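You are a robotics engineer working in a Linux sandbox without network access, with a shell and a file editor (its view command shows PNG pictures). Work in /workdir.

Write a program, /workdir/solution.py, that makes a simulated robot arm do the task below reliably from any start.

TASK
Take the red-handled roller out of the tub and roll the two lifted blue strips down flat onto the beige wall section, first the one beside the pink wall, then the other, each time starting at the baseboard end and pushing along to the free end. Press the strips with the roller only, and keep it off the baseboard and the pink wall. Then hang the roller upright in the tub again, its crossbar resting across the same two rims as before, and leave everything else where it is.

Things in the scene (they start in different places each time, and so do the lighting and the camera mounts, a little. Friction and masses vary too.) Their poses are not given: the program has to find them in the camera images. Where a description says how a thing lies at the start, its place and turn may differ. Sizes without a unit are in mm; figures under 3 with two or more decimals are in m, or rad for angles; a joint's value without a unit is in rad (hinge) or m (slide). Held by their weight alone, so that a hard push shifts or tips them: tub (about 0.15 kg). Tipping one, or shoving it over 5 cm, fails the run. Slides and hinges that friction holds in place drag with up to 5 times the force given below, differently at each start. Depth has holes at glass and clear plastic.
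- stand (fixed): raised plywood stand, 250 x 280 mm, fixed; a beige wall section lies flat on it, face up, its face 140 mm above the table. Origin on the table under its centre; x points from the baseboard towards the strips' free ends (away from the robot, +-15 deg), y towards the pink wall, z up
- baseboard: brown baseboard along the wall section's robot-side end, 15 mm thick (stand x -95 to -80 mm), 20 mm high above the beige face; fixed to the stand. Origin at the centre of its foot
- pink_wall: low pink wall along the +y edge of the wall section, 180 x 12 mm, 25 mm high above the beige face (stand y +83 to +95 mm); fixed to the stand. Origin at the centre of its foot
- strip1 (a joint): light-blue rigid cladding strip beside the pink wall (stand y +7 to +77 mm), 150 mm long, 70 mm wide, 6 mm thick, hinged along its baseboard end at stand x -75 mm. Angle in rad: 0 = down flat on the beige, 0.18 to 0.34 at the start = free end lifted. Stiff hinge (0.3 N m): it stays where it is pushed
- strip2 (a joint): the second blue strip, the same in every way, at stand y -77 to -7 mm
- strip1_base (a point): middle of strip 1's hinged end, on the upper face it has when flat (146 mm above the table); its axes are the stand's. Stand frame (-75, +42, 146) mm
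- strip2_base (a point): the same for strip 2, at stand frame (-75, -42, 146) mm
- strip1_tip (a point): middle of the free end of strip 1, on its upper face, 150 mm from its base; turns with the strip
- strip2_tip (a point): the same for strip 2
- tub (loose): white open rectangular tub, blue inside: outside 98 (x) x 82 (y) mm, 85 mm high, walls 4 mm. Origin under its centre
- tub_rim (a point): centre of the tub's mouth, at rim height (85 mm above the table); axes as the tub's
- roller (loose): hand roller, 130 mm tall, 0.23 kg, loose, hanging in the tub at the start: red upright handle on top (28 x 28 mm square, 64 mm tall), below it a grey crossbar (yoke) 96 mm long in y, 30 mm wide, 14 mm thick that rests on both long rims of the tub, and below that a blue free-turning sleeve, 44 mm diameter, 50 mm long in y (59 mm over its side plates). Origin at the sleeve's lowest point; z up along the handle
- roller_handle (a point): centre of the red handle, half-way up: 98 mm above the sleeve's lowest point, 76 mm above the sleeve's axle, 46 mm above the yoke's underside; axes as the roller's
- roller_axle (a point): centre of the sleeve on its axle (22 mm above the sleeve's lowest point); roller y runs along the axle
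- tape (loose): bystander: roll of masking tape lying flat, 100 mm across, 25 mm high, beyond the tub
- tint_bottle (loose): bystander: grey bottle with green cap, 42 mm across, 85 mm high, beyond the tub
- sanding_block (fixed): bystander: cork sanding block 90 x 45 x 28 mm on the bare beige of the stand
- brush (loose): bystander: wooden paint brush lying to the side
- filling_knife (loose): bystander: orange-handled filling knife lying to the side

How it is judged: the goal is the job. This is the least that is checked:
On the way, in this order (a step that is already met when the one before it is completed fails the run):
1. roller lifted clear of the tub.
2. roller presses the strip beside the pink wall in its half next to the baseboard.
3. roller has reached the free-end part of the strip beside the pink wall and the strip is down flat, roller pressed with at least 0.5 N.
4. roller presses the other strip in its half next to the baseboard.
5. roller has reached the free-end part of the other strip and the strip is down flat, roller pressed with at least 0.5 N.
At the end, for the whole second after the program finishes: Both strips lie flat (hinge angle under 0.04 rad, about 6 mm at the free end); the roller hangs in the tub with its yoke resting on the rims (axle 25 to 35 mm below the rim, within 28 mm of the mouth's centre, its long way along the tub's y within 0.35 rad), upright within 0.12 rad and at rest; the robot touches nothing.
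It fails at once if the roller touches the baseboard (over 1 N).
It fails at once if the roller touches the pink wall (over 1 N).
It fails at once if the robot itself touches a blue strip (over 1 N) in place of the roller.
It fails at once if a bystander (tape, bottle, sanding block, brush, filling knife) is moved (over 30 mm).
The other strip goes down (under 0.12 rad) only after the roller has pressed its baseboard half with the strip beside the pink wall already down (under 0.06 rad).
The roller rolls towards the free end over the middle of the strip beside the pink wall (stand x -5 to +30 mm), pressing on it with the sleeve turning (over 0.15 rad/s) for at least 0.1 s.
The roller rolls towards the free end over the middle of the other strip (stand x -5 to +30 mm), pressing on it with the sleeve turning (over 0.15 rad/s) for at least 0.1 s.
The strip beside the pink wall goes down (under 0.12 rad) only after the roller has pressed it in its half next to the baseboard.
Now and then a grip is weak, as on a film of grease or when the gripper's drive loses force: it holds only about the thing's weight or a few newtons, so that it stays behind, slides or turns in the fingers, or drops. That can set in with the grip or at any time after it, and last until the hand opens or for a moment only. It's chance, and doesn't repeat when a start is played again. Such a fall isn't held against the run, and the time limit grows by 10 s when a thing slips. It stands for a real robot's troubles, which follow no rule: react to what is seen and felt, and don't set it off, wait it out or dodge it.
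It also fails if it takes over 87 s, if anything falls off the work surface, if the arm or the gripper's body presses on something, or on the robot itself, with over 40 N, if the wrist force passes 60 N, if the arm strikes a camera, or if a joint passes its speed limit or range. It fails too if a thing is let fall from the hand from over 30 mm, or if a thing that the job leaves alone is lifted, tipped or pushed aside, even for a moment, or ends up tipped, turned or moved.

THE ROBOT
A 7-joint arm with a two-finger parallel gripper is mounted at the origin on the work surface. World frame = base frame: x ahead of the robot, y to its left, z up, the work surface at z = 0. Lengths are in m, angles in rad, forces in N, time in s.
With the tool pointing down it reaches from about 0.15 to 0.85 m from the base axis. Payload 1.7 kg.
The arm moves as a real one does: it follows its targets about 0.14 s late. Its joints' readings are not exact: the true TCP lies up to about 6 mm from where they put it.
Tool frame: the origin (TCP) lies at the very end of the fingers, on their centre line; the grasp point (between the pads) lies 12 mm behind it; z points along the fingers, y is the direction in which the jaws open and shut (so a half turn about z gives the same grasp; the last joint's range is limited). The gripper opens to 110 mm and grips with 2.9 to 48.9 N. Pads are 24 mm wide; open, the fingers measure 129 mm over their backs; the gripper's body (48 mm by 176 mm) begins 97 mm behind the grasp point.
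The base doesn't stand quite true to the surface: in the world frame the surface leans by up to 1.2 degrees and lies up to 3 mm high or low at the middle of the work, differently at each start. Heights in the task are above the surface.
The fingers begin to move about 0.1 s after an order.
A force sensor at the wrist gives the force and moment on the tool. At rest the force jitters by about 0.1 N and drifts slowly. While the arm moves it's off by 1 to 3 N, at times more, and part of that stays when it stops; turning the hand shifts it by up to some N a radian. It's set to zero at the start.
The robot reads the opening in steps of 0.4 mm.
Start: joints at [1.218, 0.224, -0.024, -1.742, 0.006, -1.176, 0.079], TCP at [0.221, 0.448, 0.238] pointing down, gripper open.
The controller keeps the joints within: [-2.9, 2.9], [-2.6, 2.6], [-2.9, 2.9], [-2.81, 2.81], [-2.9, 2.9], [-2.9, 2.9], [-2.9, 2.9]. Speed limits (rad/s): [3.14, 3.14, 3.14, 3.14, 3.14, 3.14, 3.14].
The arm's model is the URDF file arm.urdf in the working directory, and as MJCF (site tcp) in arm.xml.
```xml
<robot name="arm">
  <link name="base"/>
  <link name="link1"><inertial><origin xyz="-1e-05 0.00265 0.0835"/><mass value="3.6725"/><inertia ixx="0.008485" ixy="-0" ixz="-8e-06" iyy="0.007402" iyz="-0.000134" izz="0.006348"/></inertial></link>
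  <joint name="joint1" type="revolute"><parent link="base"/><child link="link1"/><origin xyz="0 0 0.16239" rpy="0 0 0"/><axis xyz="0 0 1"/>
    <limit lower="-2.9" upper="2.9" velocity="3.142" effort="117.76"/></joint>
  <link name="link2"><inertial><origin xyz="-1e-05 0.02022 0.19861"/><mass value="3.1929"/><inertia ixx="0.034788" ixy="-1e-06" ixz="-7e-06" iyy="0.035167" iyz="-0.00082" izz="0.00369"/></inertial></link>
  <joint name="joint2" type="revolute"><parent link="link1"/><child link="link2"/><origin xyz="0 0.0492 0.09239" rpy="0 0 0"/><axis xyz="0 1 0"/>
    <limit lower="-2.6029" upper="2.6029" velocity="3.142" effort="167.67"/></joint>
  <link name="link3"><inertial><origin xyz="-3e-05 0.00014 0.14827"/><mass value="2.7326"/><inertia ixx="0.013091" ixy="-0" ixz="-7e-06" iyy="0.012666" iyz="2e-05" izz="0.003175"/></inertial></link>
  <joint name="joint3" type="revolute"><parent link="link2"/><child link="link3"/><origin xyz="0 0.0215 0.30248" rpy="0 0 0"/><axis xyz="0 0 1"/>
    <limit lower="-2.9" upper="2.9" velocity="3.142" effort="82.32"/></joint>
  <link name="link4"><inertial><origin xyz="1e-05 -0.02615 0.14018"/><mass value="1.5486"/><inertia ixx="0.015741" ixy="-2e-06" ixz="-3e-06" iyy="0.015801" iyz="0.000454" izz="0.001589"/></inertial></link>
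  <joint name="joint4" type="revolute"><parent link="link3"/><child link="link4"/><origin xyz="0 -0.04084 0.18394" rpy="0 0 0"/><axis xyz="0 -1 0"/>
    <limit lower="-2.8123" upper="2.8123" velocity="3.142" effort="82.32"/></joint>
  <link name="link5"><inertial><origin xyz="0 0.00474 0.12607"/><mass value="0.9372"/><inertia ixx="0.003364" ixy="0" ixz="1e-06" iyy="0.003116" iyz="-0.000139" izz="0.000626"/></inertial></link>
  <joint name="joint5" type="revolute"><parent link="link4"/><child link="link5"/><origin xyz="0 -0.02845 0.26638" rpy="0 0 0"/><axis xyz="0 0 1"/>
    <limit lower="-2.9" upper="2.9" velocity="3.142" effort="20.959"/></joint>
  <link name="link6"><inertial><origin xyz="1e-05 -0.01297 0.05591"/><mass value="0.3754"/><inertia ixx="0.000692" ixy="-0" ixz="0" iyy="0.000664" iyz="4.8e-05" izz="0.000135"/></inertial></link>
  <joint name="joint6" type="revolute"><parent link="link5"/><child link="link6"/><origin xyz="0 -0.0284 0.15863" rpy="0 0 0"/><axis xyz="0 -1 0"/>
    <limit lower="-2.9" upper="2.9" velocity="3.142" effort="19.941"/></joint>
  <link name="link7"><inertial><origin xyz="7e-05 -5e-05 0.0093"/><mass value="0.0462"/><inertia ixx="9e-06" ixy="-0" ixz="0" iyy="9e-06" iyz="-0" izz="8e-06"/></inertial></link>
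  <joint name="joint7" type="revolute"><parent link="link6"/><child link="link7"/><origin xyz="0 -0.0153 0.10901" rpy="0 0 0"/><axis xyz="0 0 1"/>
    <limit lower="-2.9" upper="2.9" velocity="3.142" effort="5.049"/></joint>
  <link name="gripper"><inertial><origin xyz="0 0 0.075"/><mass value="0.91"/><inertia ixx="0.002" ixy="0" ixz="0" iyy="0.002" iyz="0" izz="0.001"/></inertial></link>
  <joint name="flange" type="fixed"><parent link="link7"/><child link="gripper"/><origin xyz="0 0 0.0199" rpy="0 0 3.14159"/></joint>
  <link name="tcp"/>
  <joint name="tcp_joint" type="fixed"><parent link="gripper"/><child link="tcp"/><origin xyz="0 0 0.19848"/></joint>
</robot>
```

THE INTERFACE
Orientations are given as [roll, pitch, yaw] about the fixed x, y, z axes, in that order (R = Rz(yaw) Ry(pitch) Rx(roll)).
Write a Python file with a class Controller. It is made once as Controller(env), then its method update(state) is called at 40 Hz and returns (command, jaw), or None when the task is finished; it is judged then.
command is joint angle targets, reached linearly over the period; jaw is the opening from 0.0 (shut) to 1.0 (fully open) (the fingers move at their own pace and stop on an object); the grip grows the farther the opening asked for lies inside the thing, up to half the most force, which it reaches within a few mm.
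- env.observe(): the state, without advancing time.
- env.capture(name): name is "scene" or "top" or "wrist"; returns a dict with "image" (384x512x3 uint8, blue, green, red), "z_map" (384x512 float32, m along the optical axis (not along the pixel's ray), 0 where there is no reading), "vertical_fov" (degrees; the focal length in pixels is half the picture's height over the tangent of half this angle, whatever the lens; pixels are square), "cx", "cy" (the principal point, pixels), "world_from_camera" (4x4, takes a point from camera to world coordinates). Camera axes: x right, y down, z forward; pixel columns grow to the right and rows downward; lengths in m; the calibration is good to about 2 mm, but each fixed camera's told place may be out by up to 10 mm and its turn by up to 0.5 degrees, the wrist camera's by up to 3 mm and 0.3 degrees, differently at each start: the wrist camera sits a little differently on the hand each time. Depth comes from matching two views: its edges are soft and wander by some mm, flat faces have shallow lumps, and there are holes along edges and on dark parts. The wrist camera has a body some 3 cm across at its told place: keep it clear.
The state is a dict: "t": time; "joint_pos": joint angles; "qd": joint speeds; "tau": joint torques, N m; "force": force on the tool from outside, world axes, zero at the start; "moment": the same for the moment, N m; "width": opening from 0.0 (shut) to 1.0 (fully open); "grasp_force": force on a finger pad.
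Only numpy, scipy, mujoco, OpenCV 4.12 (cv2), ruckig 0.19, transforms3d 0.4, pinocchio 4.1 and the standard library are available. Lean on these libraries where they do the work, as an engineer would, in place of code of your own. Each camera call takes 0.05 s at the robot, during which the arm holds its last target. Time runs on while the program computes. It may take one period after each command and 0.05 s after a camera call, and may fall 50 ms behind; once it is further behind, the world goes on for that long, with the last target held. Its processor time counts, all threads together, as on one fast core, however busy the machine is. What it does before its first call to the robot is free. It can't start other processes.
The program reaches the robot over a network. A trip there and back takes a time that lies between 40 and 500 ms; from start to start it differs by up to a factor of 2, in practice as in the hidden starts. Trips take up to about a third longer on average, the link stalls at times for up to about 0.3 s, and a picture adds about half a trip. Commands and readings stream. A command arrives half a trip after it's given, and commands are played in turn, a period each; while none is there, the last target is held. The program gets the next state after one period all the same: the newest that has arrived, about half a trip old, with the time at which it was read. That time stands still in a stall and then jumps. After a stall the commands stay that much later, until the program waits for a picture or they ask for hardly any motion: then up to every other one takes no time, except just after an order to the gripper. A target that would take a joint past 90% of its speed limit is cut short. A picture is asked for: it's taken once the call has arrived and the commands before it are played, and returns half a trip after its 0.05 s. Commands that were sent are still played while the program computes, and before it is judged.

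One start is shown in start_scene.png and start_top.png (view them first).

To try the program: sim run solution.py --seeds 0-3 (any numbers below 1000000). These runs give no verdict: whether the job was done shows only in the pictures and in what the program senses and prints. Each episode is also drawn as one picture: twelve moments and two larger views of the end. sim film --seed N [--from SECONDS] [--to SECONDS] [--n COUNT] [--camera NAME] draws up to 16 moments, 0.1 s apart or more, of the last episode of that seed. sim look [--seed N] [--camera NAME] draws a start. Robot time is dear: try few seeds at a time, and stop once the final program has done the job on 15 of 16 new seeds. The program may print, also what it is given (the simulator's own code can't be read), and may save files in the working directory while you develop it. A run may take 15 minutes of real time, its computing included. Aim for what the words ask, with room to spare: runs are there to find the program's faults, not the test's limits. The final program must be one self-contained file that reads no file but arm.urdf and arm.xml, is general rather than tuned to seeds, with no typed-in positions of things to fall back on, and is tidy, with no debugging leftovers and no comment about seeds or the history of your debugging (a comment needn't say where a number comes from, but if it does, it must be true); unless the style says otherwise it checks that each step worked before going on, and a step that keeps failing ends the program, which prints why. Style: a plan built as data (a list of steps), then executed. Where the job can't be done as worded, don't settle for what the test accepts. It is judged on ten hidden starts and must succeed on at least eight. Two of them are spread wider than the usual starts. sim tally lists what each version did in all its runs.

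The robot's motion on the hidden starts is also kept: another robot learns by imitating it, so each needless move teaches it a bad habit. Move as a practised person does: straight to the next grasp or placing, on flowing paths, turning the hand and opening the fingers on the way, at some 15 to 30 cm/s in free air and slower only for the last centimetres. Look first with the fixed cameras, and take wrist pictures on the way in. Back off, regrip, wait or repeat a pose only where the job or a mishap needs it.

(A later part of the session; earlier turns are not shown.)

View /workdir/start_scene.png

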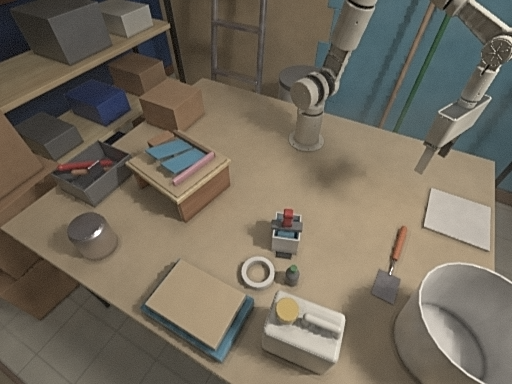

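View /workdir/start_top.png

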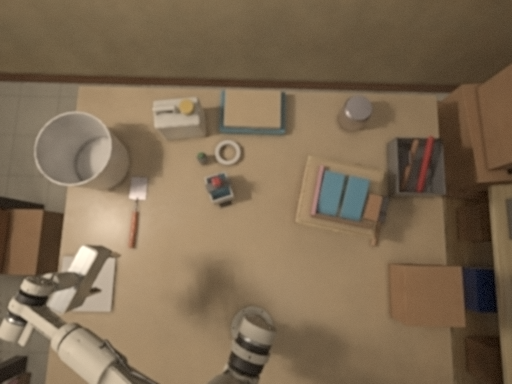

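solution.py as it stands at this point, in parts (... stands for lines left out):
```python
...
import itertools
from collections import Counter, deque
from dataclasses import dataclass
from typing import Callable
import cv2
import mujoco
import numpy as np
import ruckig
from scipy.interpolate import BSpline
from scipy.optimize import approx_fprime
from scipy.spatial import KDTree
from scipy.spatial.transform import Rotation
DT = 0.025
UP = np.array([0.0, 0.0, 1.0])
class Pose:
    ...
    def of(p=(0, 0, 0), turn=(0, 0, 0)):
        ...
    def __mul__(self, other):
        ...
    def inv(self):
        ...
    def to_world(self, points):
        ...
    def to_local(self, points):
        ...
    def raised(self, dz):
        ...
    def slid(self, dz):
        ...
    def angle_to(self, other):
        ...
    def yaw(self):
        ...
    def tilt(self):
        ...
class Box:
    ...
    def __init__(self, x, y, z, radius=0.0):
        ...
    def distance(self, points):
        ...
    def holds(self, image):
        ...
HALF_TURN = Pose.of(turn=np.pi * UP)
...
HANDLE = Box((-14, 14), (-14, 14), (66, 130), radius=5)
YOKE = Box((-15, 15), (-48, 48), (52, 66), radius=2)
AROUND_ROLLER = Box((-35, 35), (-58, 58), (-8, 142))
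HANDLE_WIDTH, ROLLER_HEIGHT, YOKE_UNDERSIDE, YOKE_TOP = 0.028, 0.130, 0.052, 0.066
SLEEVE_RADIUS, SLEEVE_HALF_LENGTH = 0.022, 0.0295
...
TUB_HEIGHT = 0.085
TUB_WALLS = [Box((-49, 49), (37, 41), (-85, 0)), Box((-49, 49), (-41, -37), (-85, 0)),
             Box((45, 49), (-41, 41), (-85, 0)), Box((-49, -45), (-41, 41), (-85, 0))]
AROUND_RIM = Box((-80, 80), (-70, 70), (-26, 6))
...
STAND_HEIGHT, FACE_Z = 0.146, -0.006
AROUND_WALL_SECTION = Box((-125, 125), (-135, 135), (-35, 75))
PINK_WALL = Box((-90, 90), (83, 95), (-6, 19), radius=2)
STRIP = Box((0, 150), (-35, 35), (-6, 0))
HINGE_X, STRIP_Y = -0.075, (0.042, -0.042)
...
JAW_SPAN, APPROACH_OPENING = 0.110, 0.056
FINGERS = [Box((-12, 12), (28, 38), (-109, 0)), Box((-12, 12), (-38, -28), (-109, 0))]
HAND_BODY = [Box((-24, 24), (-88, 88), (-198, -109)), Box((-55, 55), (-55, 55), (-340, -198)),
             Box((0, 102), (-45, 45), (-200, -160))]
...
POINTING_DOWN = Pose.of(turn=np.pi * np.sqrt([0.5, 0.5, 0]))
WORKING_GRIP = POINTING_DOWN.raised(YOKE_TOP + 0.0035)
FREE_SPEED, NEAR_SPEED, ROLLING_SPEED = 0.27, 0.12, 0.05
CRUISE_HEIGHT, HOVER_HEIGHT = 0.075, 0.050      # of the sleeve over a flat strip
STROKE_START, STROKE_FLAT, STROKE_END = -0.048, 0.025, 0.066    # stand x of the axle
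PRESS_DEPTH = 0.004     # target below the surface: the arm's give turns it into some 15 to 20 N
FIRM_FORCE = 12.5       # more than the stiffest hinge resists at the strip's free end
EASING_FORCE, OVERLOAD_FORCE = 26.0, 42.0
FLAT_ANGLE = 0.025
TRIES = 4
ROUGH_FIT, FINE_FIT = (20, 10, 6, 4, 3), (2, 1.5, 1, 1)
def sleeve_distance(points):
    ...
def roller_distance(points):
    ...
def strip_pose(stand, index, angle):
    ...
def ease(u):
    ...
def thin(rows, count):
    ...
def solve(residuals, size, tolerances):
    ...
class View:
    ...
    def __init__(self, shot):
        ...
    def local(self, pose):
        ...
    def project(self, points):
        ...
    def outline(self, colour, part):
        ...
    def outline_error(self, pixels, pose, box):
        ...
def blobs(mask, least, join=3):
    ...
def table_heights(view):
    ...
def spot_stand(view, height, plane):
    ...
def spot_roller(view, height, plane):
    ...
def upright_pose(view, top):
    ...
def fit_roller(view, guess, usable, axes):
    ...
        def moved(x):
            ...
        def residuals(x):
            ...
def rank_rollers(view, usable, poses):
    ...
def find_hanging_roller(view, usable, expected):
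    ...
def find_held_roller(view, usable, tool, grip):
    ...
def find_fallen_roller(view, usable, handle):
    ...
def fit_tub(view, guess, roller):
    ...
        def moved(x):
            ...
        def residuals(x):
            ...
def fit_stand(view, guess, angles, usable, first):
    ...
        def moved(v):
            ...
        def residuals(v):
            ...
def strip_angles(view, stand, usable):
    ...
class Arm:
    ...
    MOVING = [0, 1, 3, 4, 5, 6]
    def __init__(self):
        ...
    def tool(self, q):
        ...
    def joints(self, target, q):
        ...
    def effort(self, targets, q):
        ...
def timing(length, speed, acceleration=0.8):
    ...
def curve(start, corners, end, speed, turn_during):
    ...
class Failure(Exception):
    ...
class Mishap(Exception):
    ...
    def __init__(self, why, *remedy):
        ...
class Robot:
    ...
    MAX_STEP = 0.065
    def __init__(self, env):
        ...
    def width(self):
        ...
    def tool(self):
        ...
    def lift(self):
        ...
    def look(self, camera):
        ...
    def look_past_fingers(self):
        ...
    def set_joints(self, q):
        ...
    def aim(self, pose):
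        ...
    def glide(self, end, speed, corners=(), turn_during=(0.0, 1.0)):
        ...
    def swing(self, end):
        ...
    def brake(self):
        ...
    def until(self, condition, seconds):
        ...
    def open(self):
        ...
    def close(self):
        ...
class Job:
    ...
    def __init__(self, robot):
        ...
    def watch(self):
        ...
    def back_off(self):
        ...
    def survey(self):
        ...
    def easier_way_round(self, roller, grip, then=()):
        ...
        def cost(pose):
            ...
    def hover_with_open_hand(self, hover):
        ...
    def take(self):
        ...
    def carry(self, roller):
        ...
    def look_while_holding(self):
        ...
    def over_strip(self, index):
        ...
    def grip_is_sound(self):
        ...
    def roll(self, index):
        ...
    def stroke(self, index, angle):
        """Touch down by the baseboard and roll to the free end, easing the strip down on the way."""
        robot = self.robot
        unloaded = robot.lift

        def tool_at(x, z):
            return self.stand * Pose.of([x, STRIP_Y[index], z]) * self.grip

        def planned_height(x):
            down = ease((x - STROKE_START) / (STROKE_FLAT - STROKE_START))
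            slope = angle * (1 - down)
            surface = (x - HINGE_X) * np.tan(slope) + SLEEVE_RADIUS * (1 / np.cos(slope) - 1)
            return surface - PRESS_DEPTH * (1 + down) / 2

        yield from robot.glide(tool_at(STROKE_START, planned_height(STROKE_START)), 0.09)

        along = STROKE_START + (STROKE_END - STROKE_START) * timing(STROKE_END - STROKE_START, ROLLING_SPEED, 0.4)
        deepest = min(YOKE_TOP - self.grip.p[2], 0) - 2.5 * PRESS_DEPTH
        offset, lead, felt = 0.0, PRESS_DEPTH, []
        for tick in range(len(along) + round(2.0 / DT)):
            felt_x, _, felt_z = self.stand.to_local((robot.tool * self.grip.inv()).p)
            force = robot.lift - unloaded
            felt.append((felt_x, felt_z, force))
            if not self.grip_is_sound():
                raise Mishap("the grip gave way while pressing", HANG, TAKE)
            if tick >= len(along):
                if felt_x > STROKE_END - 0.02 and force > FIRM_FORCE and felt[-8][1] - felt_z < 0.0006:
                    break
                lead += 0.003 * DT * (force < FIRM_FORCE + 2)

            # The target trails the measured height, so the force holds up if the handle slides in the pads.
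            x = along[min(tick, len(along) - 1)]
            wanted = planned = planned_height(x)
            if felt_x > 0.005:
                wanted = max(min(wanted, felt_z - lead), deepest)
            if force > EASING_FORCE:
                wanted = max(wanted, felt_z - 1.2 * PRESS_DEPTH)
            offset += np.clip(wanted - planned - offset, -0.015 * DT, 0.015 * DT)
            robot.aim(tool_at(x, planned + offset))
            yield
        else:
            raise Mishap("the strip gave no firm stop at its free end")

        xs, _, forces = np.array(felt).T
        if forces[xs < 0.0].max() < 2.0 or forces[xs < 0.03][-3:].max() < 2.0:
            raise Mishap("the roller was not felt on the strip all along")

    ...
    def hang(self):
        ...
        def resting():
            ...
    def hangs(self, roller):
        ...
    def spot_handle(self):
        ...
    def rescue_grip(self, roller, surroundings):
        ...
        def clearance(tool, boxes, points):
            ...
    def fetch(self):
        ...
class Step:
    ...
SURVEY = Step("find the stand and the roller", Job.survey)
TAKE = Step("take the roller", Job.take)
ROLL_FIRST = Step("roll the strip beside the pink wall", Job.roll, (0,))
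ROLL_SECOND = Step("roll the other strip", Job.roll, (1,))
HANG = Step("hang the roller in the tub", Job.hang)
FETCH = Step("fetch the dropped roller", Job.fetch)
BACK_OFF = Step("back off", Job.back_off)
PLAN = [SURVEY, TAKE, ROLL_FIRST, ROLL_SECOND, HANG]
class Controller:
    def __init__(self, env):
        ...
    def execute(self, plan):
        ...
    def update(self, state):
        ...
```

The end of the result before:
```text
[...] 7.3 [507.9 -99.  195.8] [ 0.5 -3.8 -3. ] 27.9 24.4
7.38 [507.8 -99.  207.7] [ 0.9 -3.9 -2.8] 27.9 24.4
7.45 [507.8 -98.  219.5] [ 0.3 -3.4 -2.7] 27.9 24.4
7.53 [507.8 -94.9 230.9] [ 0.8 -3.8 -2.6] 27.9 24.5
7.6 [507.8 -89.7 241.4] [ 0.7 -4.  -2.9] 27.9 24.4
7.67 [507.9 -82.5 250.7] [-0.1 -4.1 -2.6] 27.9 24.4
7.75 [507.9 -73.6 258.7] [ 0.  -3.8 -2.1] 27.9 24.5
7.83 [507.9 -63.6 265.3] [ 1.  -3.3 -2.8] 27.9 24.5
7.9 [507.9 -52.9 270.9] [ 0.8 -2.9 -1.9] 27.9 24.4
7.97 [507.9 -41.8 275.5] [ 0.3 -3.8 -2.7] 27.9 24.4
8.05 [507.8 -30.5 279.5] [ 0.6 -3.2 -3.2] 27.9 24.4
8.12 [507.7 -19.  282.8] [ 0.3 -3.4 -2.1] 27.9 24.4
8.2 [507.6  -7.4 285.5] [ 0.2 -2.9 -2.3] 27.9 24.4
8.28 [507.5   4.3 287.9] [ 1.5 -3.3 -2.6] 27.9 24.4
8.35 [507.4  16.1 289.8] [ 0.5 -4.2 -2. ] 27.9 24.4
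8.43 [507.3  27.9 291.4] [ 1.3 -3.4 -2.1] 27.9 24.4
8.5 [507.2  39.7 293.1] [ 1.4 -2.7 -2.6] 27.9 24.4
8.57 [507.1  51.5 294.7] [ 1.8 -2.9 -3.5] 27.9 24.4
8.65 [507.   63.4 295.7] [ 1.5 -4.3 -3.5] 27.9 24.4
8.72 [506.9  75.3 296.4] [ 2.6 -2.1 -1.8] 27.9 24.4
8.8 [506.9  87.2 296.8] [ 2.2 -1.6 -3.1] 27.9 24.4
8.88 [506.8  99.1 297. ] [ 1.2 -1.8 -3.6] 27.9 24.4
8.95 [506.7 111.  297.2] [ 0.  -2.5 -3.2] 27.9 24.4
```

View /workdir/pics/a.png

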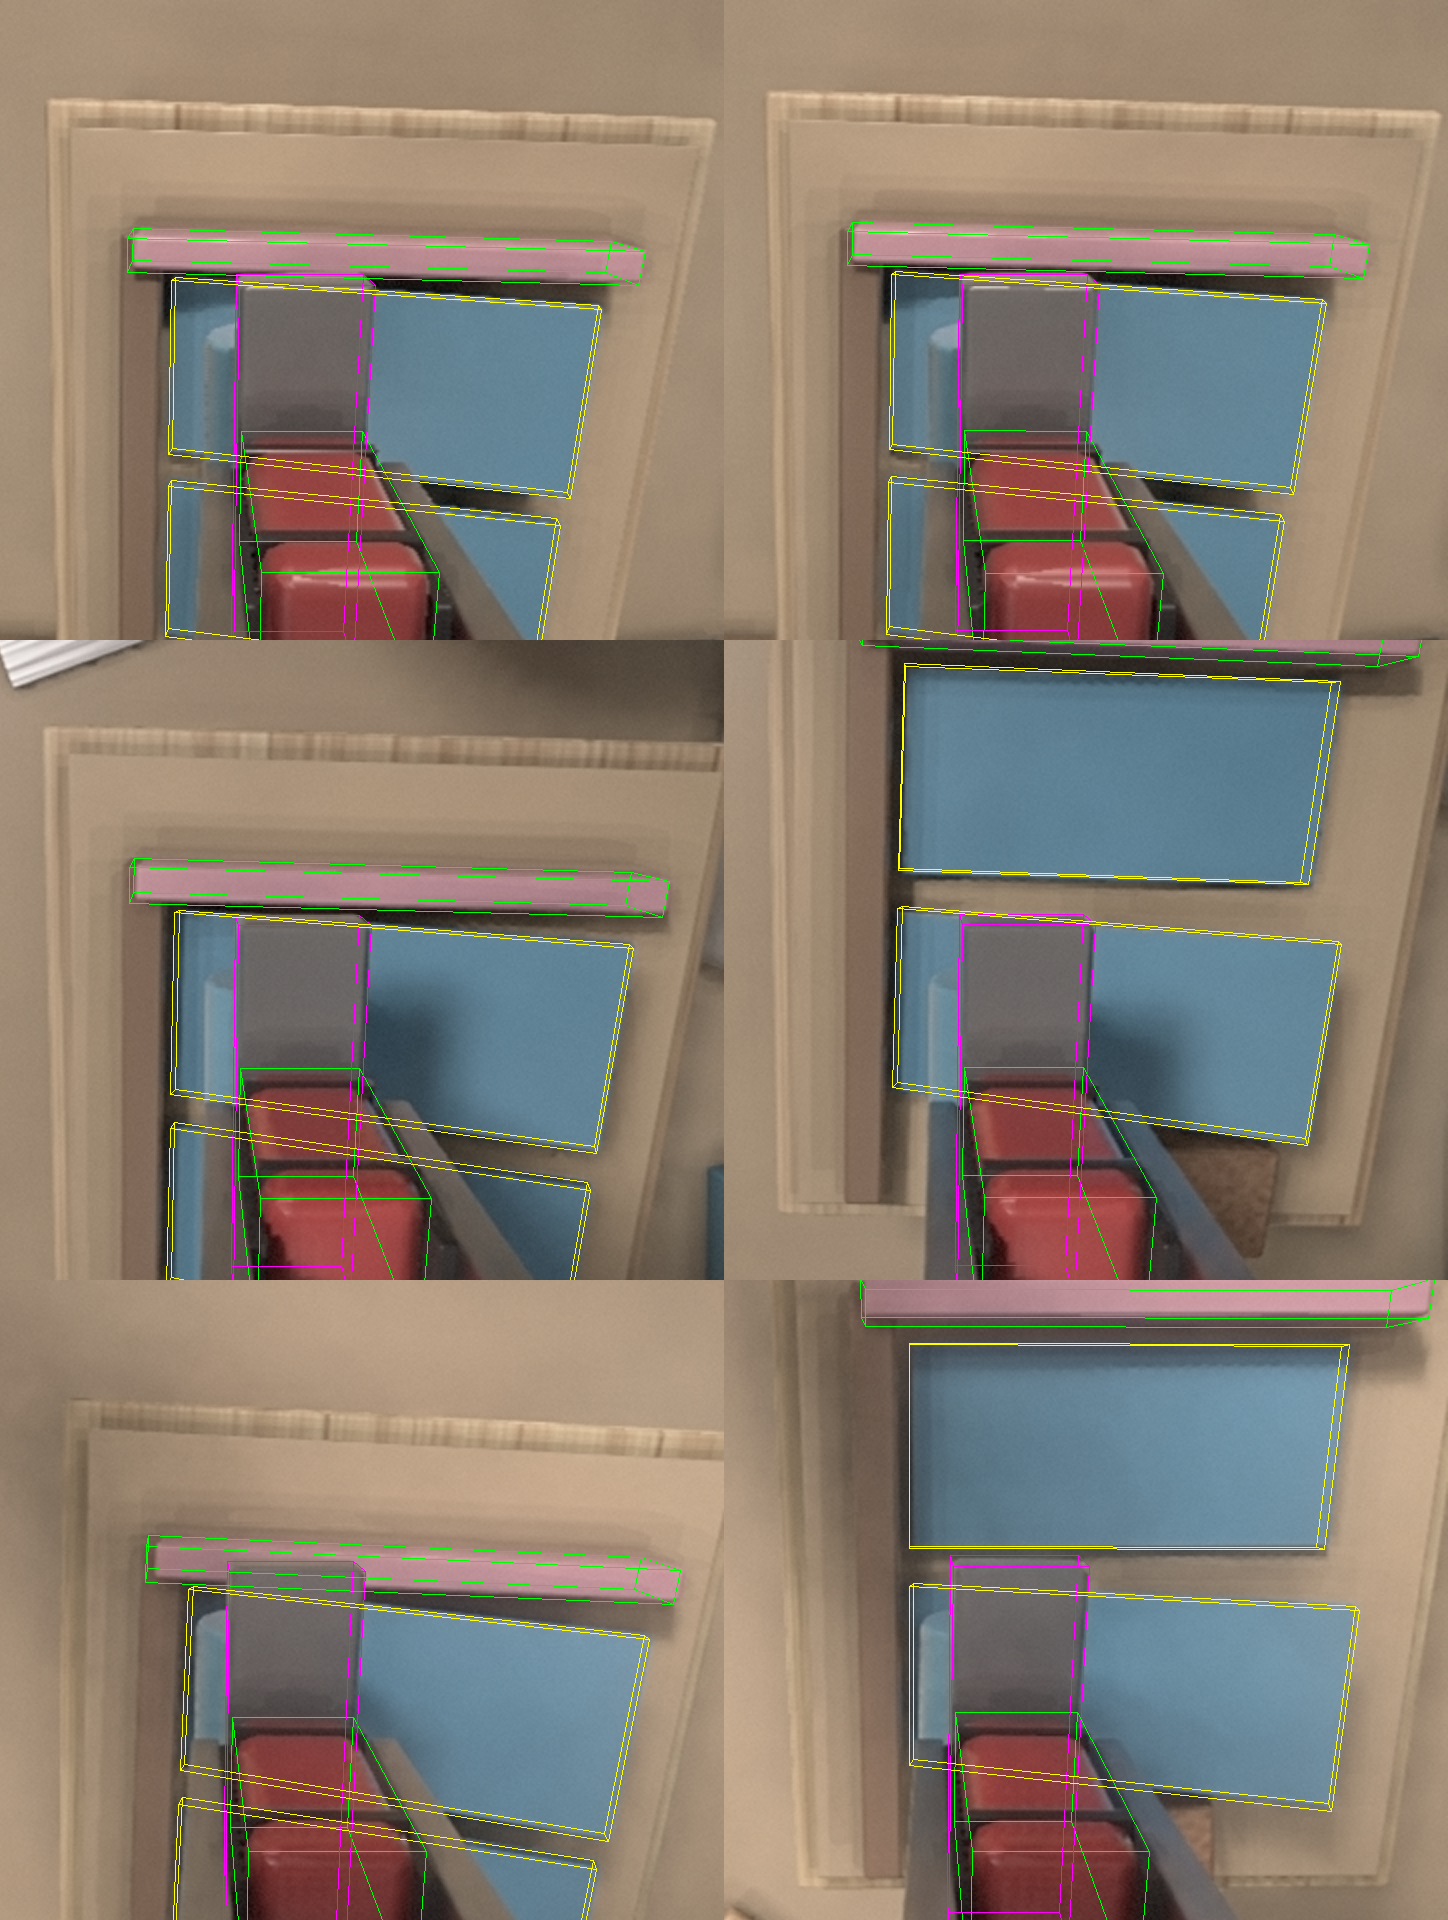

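```bash
cd /workdir; python - <<'E'
s=open('solution.py').read()
s=s.replace('''        yield from robot.glide(tool_at(STROKE_START, planned_height(STROKE_START)), 0.09)
''','''        touchdown = tool_at(STROKE_START, planned_height(STROKE_START))
        yield from robot.glide(touchdown, 0.09, [tool_at(STROKE_START, 0.7 * HOVER_HEIGHT).p], turn_during=(0.0, 0.8))
''')
open('solution.py','w').write(s)
E
cat solution.py dev/wrap.py > dev/run.py; sim run dev/run.py --seeds 2-9
```

```text
seed 2: ran (23.8 s, 0.36 s of it while the program computed)
  peaks (forces smoothed over 0.04 s; joint_speed as a share of its limit): {'wrist_N': 17.23, 'joint_speed': 0.42}
  printed:
      tub ([-4.0, 2.2, 0.0], [0.0, 0.0, -0.2]) ([407.7, 147.1, 85.3], [0.0, 0.0, 17.2])
      7.5 held ([1.6, 1.1, -0.6], [0.0, 0.0, -0.0]) 27.9 24.4
      stand (([-8.5, -7.3, -13.3], [0.7, 0.2, -1.5]), array([0.227, 0.179])) ([502.9, -318.7, 152.6], [0.0, 0.0, -9.4])
      stroke0 ang 0.227 t 7.5-11.1 -46:6.7/10N -34:7.7/8N -19:6.2/6N 1:0.8/5N 15:-0.2/16N 30:-0.3/18N 46:-0.4/19N 59:-0.4/18N gf 24.4
      12.7 held ([1.5, 1.9, -0.6], [0.4, 0.0, -0.0]) 27.9 24.4
      stand (([1.6, 0.4, -0.3], [-0.0, 0.0, -0.4]), array([0.001, 0.181])) 
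      stroke1 ang 0.181 t 12.7-16.2 -46:5.6/12N -34:7.7/18N -20:7.5/16N 1:3.0/13N 16:-0.1/14N 31:-0.1/16N 46:-0.1/16N 58:-0.2/15N gf 24.4
      19.3 held ([1.8, 2.7, -0.7], [0.8, 0.0, -0.0]) 27.9 24.4
      tub ([-0.1, 0.2, 0.0], [0.0, 0.0, -0.1]) ([403.2, 148.0, 85.3], [0.0, 0.0, 17.0])
      hangs ([0.2, -1.2, -52.1], [0.0, 0.0, -1.0])
    Both strips are rolled flat and the roller hangs in the tub.
    data/r_15479483.pkl
seed 3: ran (23.42 s, 0.23 s of it while the program computed)
  peaks (forces smoothed over 0.04 s; joint_speed as a share of its limit): {'wrist_N': 17.02, 'joint_speed': 0.31}
  printed:
      tub ([3.1, -1.8, 0.0], [0.0, 0.0, 1.1]) ([547.0, -172.6, 82.9], [0.0, 0.0, 6.5])
      8.3 held ([1.3, 0.9, -0.6], [0.2, 0.0, 0.0]) 28.3 24.0
      stand (([-0.3, 0.5, -7.1], [-0.3, -0.8, -1.7]), array([0.289, 0.212])) ([543.8, 119.3, 152.9], [0.0, 0.0, 9.7])
      stroke0 ang 0.289 t 8.3-11.9 -46:8.1/7N -34:9.5/5N -19:8.2/5N 1:2.2/3N 16:-0.4/13N 31:-0.6/17N 46:-0.6/17N 60:-0.6/16N gf 24.0
      13.4 held ([0.9, -0.1, -0.6], [-0.1, 0.0, -0.0]) 28.3 24.0
      stand (([1.5, 0.4, -0.5], [0.0, 0.0, -0.3]), array([-0.001,  0.209])) 
      stroke1 ang 0.209 t 13.4-16.9 -46:5.9/10N -34:6.9/7N -19:5.5/6N 1:0.5/5N 16:-0.5/14N 31:-0.6/19N 45:-0.7/19N 60:-0.7/18N gf 24.0
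      19.1 held ([1.4, 0.8, -0.7], [0.2, 0.0, -0.0]) 28.3 24.0
      tub ([0.4, 0.3, 0.0], [0.0, 0.0, 0.5]) ([550.2, -174.1, 82.9], [0.0, 0.0, 7.6])
      hangs ([-1.0, -0.7, -52.0], [0.0, 0.0, -0.0])
    Both strips are rolled flat and the roller hangs in the tub.
    data/r_15479414.pkl
seed 4: ran (23.37 s, 0.26 s of it while the program computed)
  peaks (forces smoothed over 0.04 s; joint_speed as a share of its limit): {'wrist_N': 18.42, 'joint_speed': 0.44}
  printed:
      tub ([-2.0, -1.7, 0.0], [0.0, 0.0, -0.4]) ([496.6, 72.1, 84.1], [0.0, 0.0, 18.1])
      7.8 held ([1.0, -0.4, -0.2], [-0.6, 0.0, 0.0]) 27.9 24.4
      stand (([3.6, -4.2, 0.5], [-0.4, 1.3, -0.2]), array([0.277, 0.266])) ([503.3, -195.8, 145.7], [0.0, 0.0, 9.1])
      stroke0 ang 0.277 t 7.8-11.3 -46:8.5/11N -34:11.5/20N -18:10.1/16N 1:4.2/13N 15:-0.1/18N 30:-0.1/18N 46:-0.1/18N 56:-0.0/18N gf 24.4
      13.0 held ([0.8, -0.4, -0.3], [-0.5, 0.0, 0.0]) 27.9 24.4
      stand (([1.9, 0.9, -0.6], [0.0, 0.0, -0.6]), array([0.   , 0.267])) 
      stroke1 ang 0.267 t 13.0-16.4 -45:8.4/11N -34:11.3/19N -19:10.2/15N 1:4.2/12N 15:-0.2/16N 30:-0.1/17N 46:-0.1/17N 55:-0.1/16N gf 24.4
      18.8 held ([1.4, 1.5, -0.6], [0.3, 0.0, -0.0]) 27.9 24.4
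      tub ([0.1, -0.2, 0.0], [0.0, 0.0, 0.2]) ([495.2, 69.9, 84.1], [0.0, 0.0, 17.8])
      hangs ([0.6, -1.4, -52.0], [0.0, 0.0, 1.3])
    Both strips are rolled flat and the roller hangs in the tub.
    data/r_15479687.pkl
seed 5: ran (24.44 s, 0.35 s of it while the program computed)
  peaks (forces smoothed over 0.04 s; joint_speed as a share of its limit): {'wrist_N': 19.75, 'joint_speed': 0.24}
  printed:
      tub ([-6.3, -0.2, 0.0], [0.0, 0.0, -0.3]) ([542.0, 298.0, 85.4], [0.0, 0.0, -21.8])
      8.0 held ([1.9, 1.2, 0.1], [0.3, 0.0, -0.0]) 27.9 24.4
      stand (([-0.2, 0.3, 2.2], [0.9, 0.6, -0.6]), array([0.306, 0.215])) ([465.8, -341.3, 133.4], [0.0, 0.0, -5.8])
      stroke0 ang 0.306 t 8.0-11.4 -45:9.8/11N -34:11.1/9N -19:9.4/7N 0:2.7/5N 17:0.4/18N 30:0.3/22N 46:0.3/21N 60:0.3/21N gf 24.4
      13.0 held ([1.9, 0.8, 0.0], [0.1, 0.0, 0.0]) 27.9 24.4
      stand (([2.0, 0.5, -0.2], [0.0, 0.0, -0.3]), array([0.   , 0.214])) 
      stroke1 ang 0.214 t 13.0-16.5 -45:7.0/13N -34:9.5/20N -19:8.5/16N 1:3.5/12N 16:0.4/15N 32:0.4/18N 47:0.4/18N 59:0.4/18N gf 24.4
      20.1 held ([2.1, 1.9, -0.1], [0.6, 0.0, 0.0]) 27.9 24.4
      tub ([-0.1, 0.1, 0.0], [0.0, 0.0, 0.0]) ([536.1, 300.1, 85.4], [0.0, 0.0, -22.0])
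      hangs ([1.2, -1.1, -51.9], [0.0, 0.0, 0.8])
    Both strips are rolled flat and the roller hangs in the tub.
    data/r_15480119.pkl
seed 6: ran (25.06 s, 0.29 s of it while the program computed)
  peaks (forces smoothed over 0.04 s; joint_speed as a share of its limit): {'wrist_N': 17.73, 'joint_speed': 0.27}
  printed:
      tub ([3.3, 2.8, 0.0], [0.0, 0.0, 0.3]) ([507.9, -307.8, 86.7], [0.0, 0.0, -9.4])
      9.4 held ([2.0, 1.3, -0.3], [0.1, 0.0, -0.0]) 27.9 24.1
      stand (([6.3, -4.9, -0.6], [-0.5, 1.2, -2.9]), array([0.318, 0.189])) ([452.7, 231.7, 151.8], [0.0, 0.0, -1.1])
      stroke0 ang 0.318 t 9.4-12.8 -45:10.0/10N -35:11.5/9N -19:9.9/7N 1:2.6/6N 16:-0.5/16N 30:-0.6/20N 46:-0.6/20N 62:-0.7/19N gf 24.2
      14.4 held ([2.1, -0.2, 0.1], [-0.5, 0.0, 0.0]) 27.9 24.2
      stand (([1.8, 0.9, -0.9], [0.0, 0.0, -0.3]), array([0.001, 0.189])) 
      stroke1 ang 0.189 t 14.4-17.9 -45:5.7/15N -34:6.8/13N -20:5.8/10N 0:1.6/8N 15:-0.1/17N 31:-0.2/20N 45:-0.2/18N 54:-0.2/18N gf 24.3
      20.9 held ([2.2, 1.0, -0.2], [-0.2, 0.0, 0.0]) 27.9 24.3
      tub ([-0.2, 0.1, 0.0], [0.0, 0.0, -0.1]) ([511.6, -305.6, 86.7], [0.0, 0.0, -9.1])
      hangs ([0.0, -0.9, -52.1], [0.0, 0.0, 1.6])
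    Both strips are rolled flat and the roller hangs in the tub.
    data/r_15500433.pkl
seed 7: ran (24.02 s, 0.32 s of it while the program computed)
  peaks (forces smoothed over 0.04 s; joint_speed as a share of its limit): {'wrist_N': 15.69, 'joint_speed': 0.29}
  printed:
      tub ([3.1, 2.8, 0.0], [0.0, 0.0, -0.3]) ([502.5, 244.1, 88.4], [0.0, 0.0, -22.0])
      7.6 held ([0.6, 1.8, 0.2], [0.4, 0.0, -0.0]) 27.9 24.4
      stand (([-0.2, -0.3, -3.8], [0.6, -0.1, -3.8]), array([0.329, 0.27 ])) ([536.3, -245.6, 145.6], [0.0, 0.0, 2.2])
      stroke0 ang 0.329 t 7.6-11.0 -46:9.4/5N -35:11.3/4N -20:11.8/12N 1:4.9/10N 15:-0.6/9N 30:-3.1/8N 45:-4.3/13N 58:-4.7/16N gf 29.4
      12.9 held ([0.5, 1.5, 4.8], [-0.3, 0.0, -0.0]) 27.9 24.5
      stand (([1.4, 0.6, -0.8], [0.0, 0.0, -0.2]), array([0.002, 0.27 ])) 
      stroke1 ang 0.270 t 12.9-16.4 -45:9.1/13N -35:11.5/16N -19:10.0/14N 3:3.4/11N 15:0.2/13N 31:0.1/16N 46:0.1/16N 54:0.1/15N gf 29.7
      19.5 held ([0.9, -2.1, 2.3], [-4.0, 0.0, 0.0]) 27.9 24.4
      tub ([2.3, 0.3, 0.0], [0.0, 0.0, -1.3]) ([506.4, 245.6, 88.4], [0.0, 0.0, -22.4])
      hangs ([0.7, -1.3, -52.2], [0.0, 0.0, 0.8])
    Both strips are rolled flat and the roller hangs in the tub.
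    data/r_15506127.pkl
seed 8: ran (23.56 s, 0.3 s of it while the program computed)
  peaks (forces smoothed over 0.04 s; joint_speed as a share of its limit): {'wrist_N': 17.57, 'joint_speed': 0.3}
  printed:
      tub ([-3.0, 1.7, 0.0], [0.0, 0.0, 2.6]) ([559.1, -145.0, 83.6], [0.0, 0.0, -0.6])
      8.4 held ([0.9, -0.2, -0.2], [-0.5, 0.0, 0.0]) 27.9 24.3
      stand (([-4.8, -2.8, 1.1], [-0.6, 0.4, -1.8]), array([0.277, 0.218])) ([572.0, 233.3, 143.1], [0.0, 0.0, -0.5])
      stroke0 ang 0.277 t 8.4-11.8 -45:8.7/9N -34:9.8/7N -19:7.8/7N 0:2.0/5N 15:-0.3/13N 30:-0.5/16N 45:-0.6/16N 60:-0.8/16N gf 24.3
      13.4 held ([0.6, -1.5, 0.1], [-1.1, 0.0, -0.0]) 27.9 24.3
      stand (([1.4, 0.4, -0.6], [0.0, 0.0, -0.3]), array([0.001, 0.219])) 
      stroke1 ang 0.219 t 13.4-16.9 -46:7.0/13N -34:9.5/19N -20:9.2/16N 1:4.3/13N 16:0.0/14N 30:-0.1/15N 45:-0.2/15N 60:-0.3/15N gf 24.4
      19.2 held ([0.3, 0.8, -0.5], [-0.0, 0.0, -0.0]) 27.9 24.4
      tub ([-0.3, -0.3, 0.0], [0.0, 0.0, -0.4]) ([556.1, -143.3, 83.6], [0.0, 0.0, 2.0])
      hangs ([0.6, -1.0, -51.9], [0.0, 0.0, 0.9])
    Both strips are rolled flat and the roller hangs in the tub.
    data/r_15498909.pkl
seed 9: ran (22.3 s, 0.27 s of it while the program computed)
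  peaks (forces smoothed over 0.04 s; joint_speed as a share of its limit): {'wrist_N': 18.81, 'joint_speed': 0.39}
  printed:
      tub ([-3.4, -2.2, 0.0], [0.0, 0.0, -3.2]) ([528.5, 251.6, 81.1], [0.0, 0.0, 14.0])
      6.9 held ([2.2, -1.3, -0.1], [-0.8, 0.0, 0.0]) 27.9 24.4
      stand (([-11.4, -5.0, -2.6], [-0.4, 1.1, -0.5]), array([0.254, 0.293])) ([523.5, -142.5, 148.0], [0.0, 0.0, 2.1])
      stroke0 ang 0.254 t 6.9-10.4 -45:8.0/14N -35:10.5/20N -20:9.6/16N 0:4.1/13N 16:-0.1/17N 30:-0.2/18N 45:-0.2/17N 61:-0.2/17N gf 24.4
      11.9 held ([2.1, 0.9, -0.5], [0.2, 0.0, 0.0]) 27.9 24.4
      stand (([1.5, 0.4, -0.3], [0.0, 0.0, -0.5]), array([0.003, 0.297])) 
      stroke1 ang 0.297 t 11.9-15.3 -45:9.5/12N -34:12.5/19N -19:11.1/15N 0:5.1/13N 16:-0.3/13N 31:-0.5/17N 45:-0.5/17N 61:-0.5/17N gf 24.4
      18.0 held ([2.6, 1.3, -0.3], [0.5, 0.0, -0.0]) 27.9 24.4
      tub ([0.2, 0.0, 0.0], [0.0, 0.0, 1.0]) ([525.8, 248.7, 81.1], [0.0, 0.0, 10.7])
      hangs ([0.8, -0.6, -51.8], [0.0, 0.0, 1.2])
    Both strips are rolled flat and the roller hangs in the tub.
    data/r_15498910.pkl
seed 2 drawn, picture: /workdir/pics/film_23_2.png
seed 3 drawn, picture: /workdir/pics/film_23_3.png
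seed 4 drawn, picture: /workdir/pics/film_23_4.png
seed 5 drawn, picture: /workdir/pics/film_23_5.png
seed 6 drawn, picture: /workdir/pics/film_23_6.png
seed 7 drawn, picture: /workdir/pics/film_23_7.png
seed 8 drawn, picture: /workdir/pics/film_23_8.png
seed 9 drawn, picture: /workdir/pics/film_23_9.png
8 run
```

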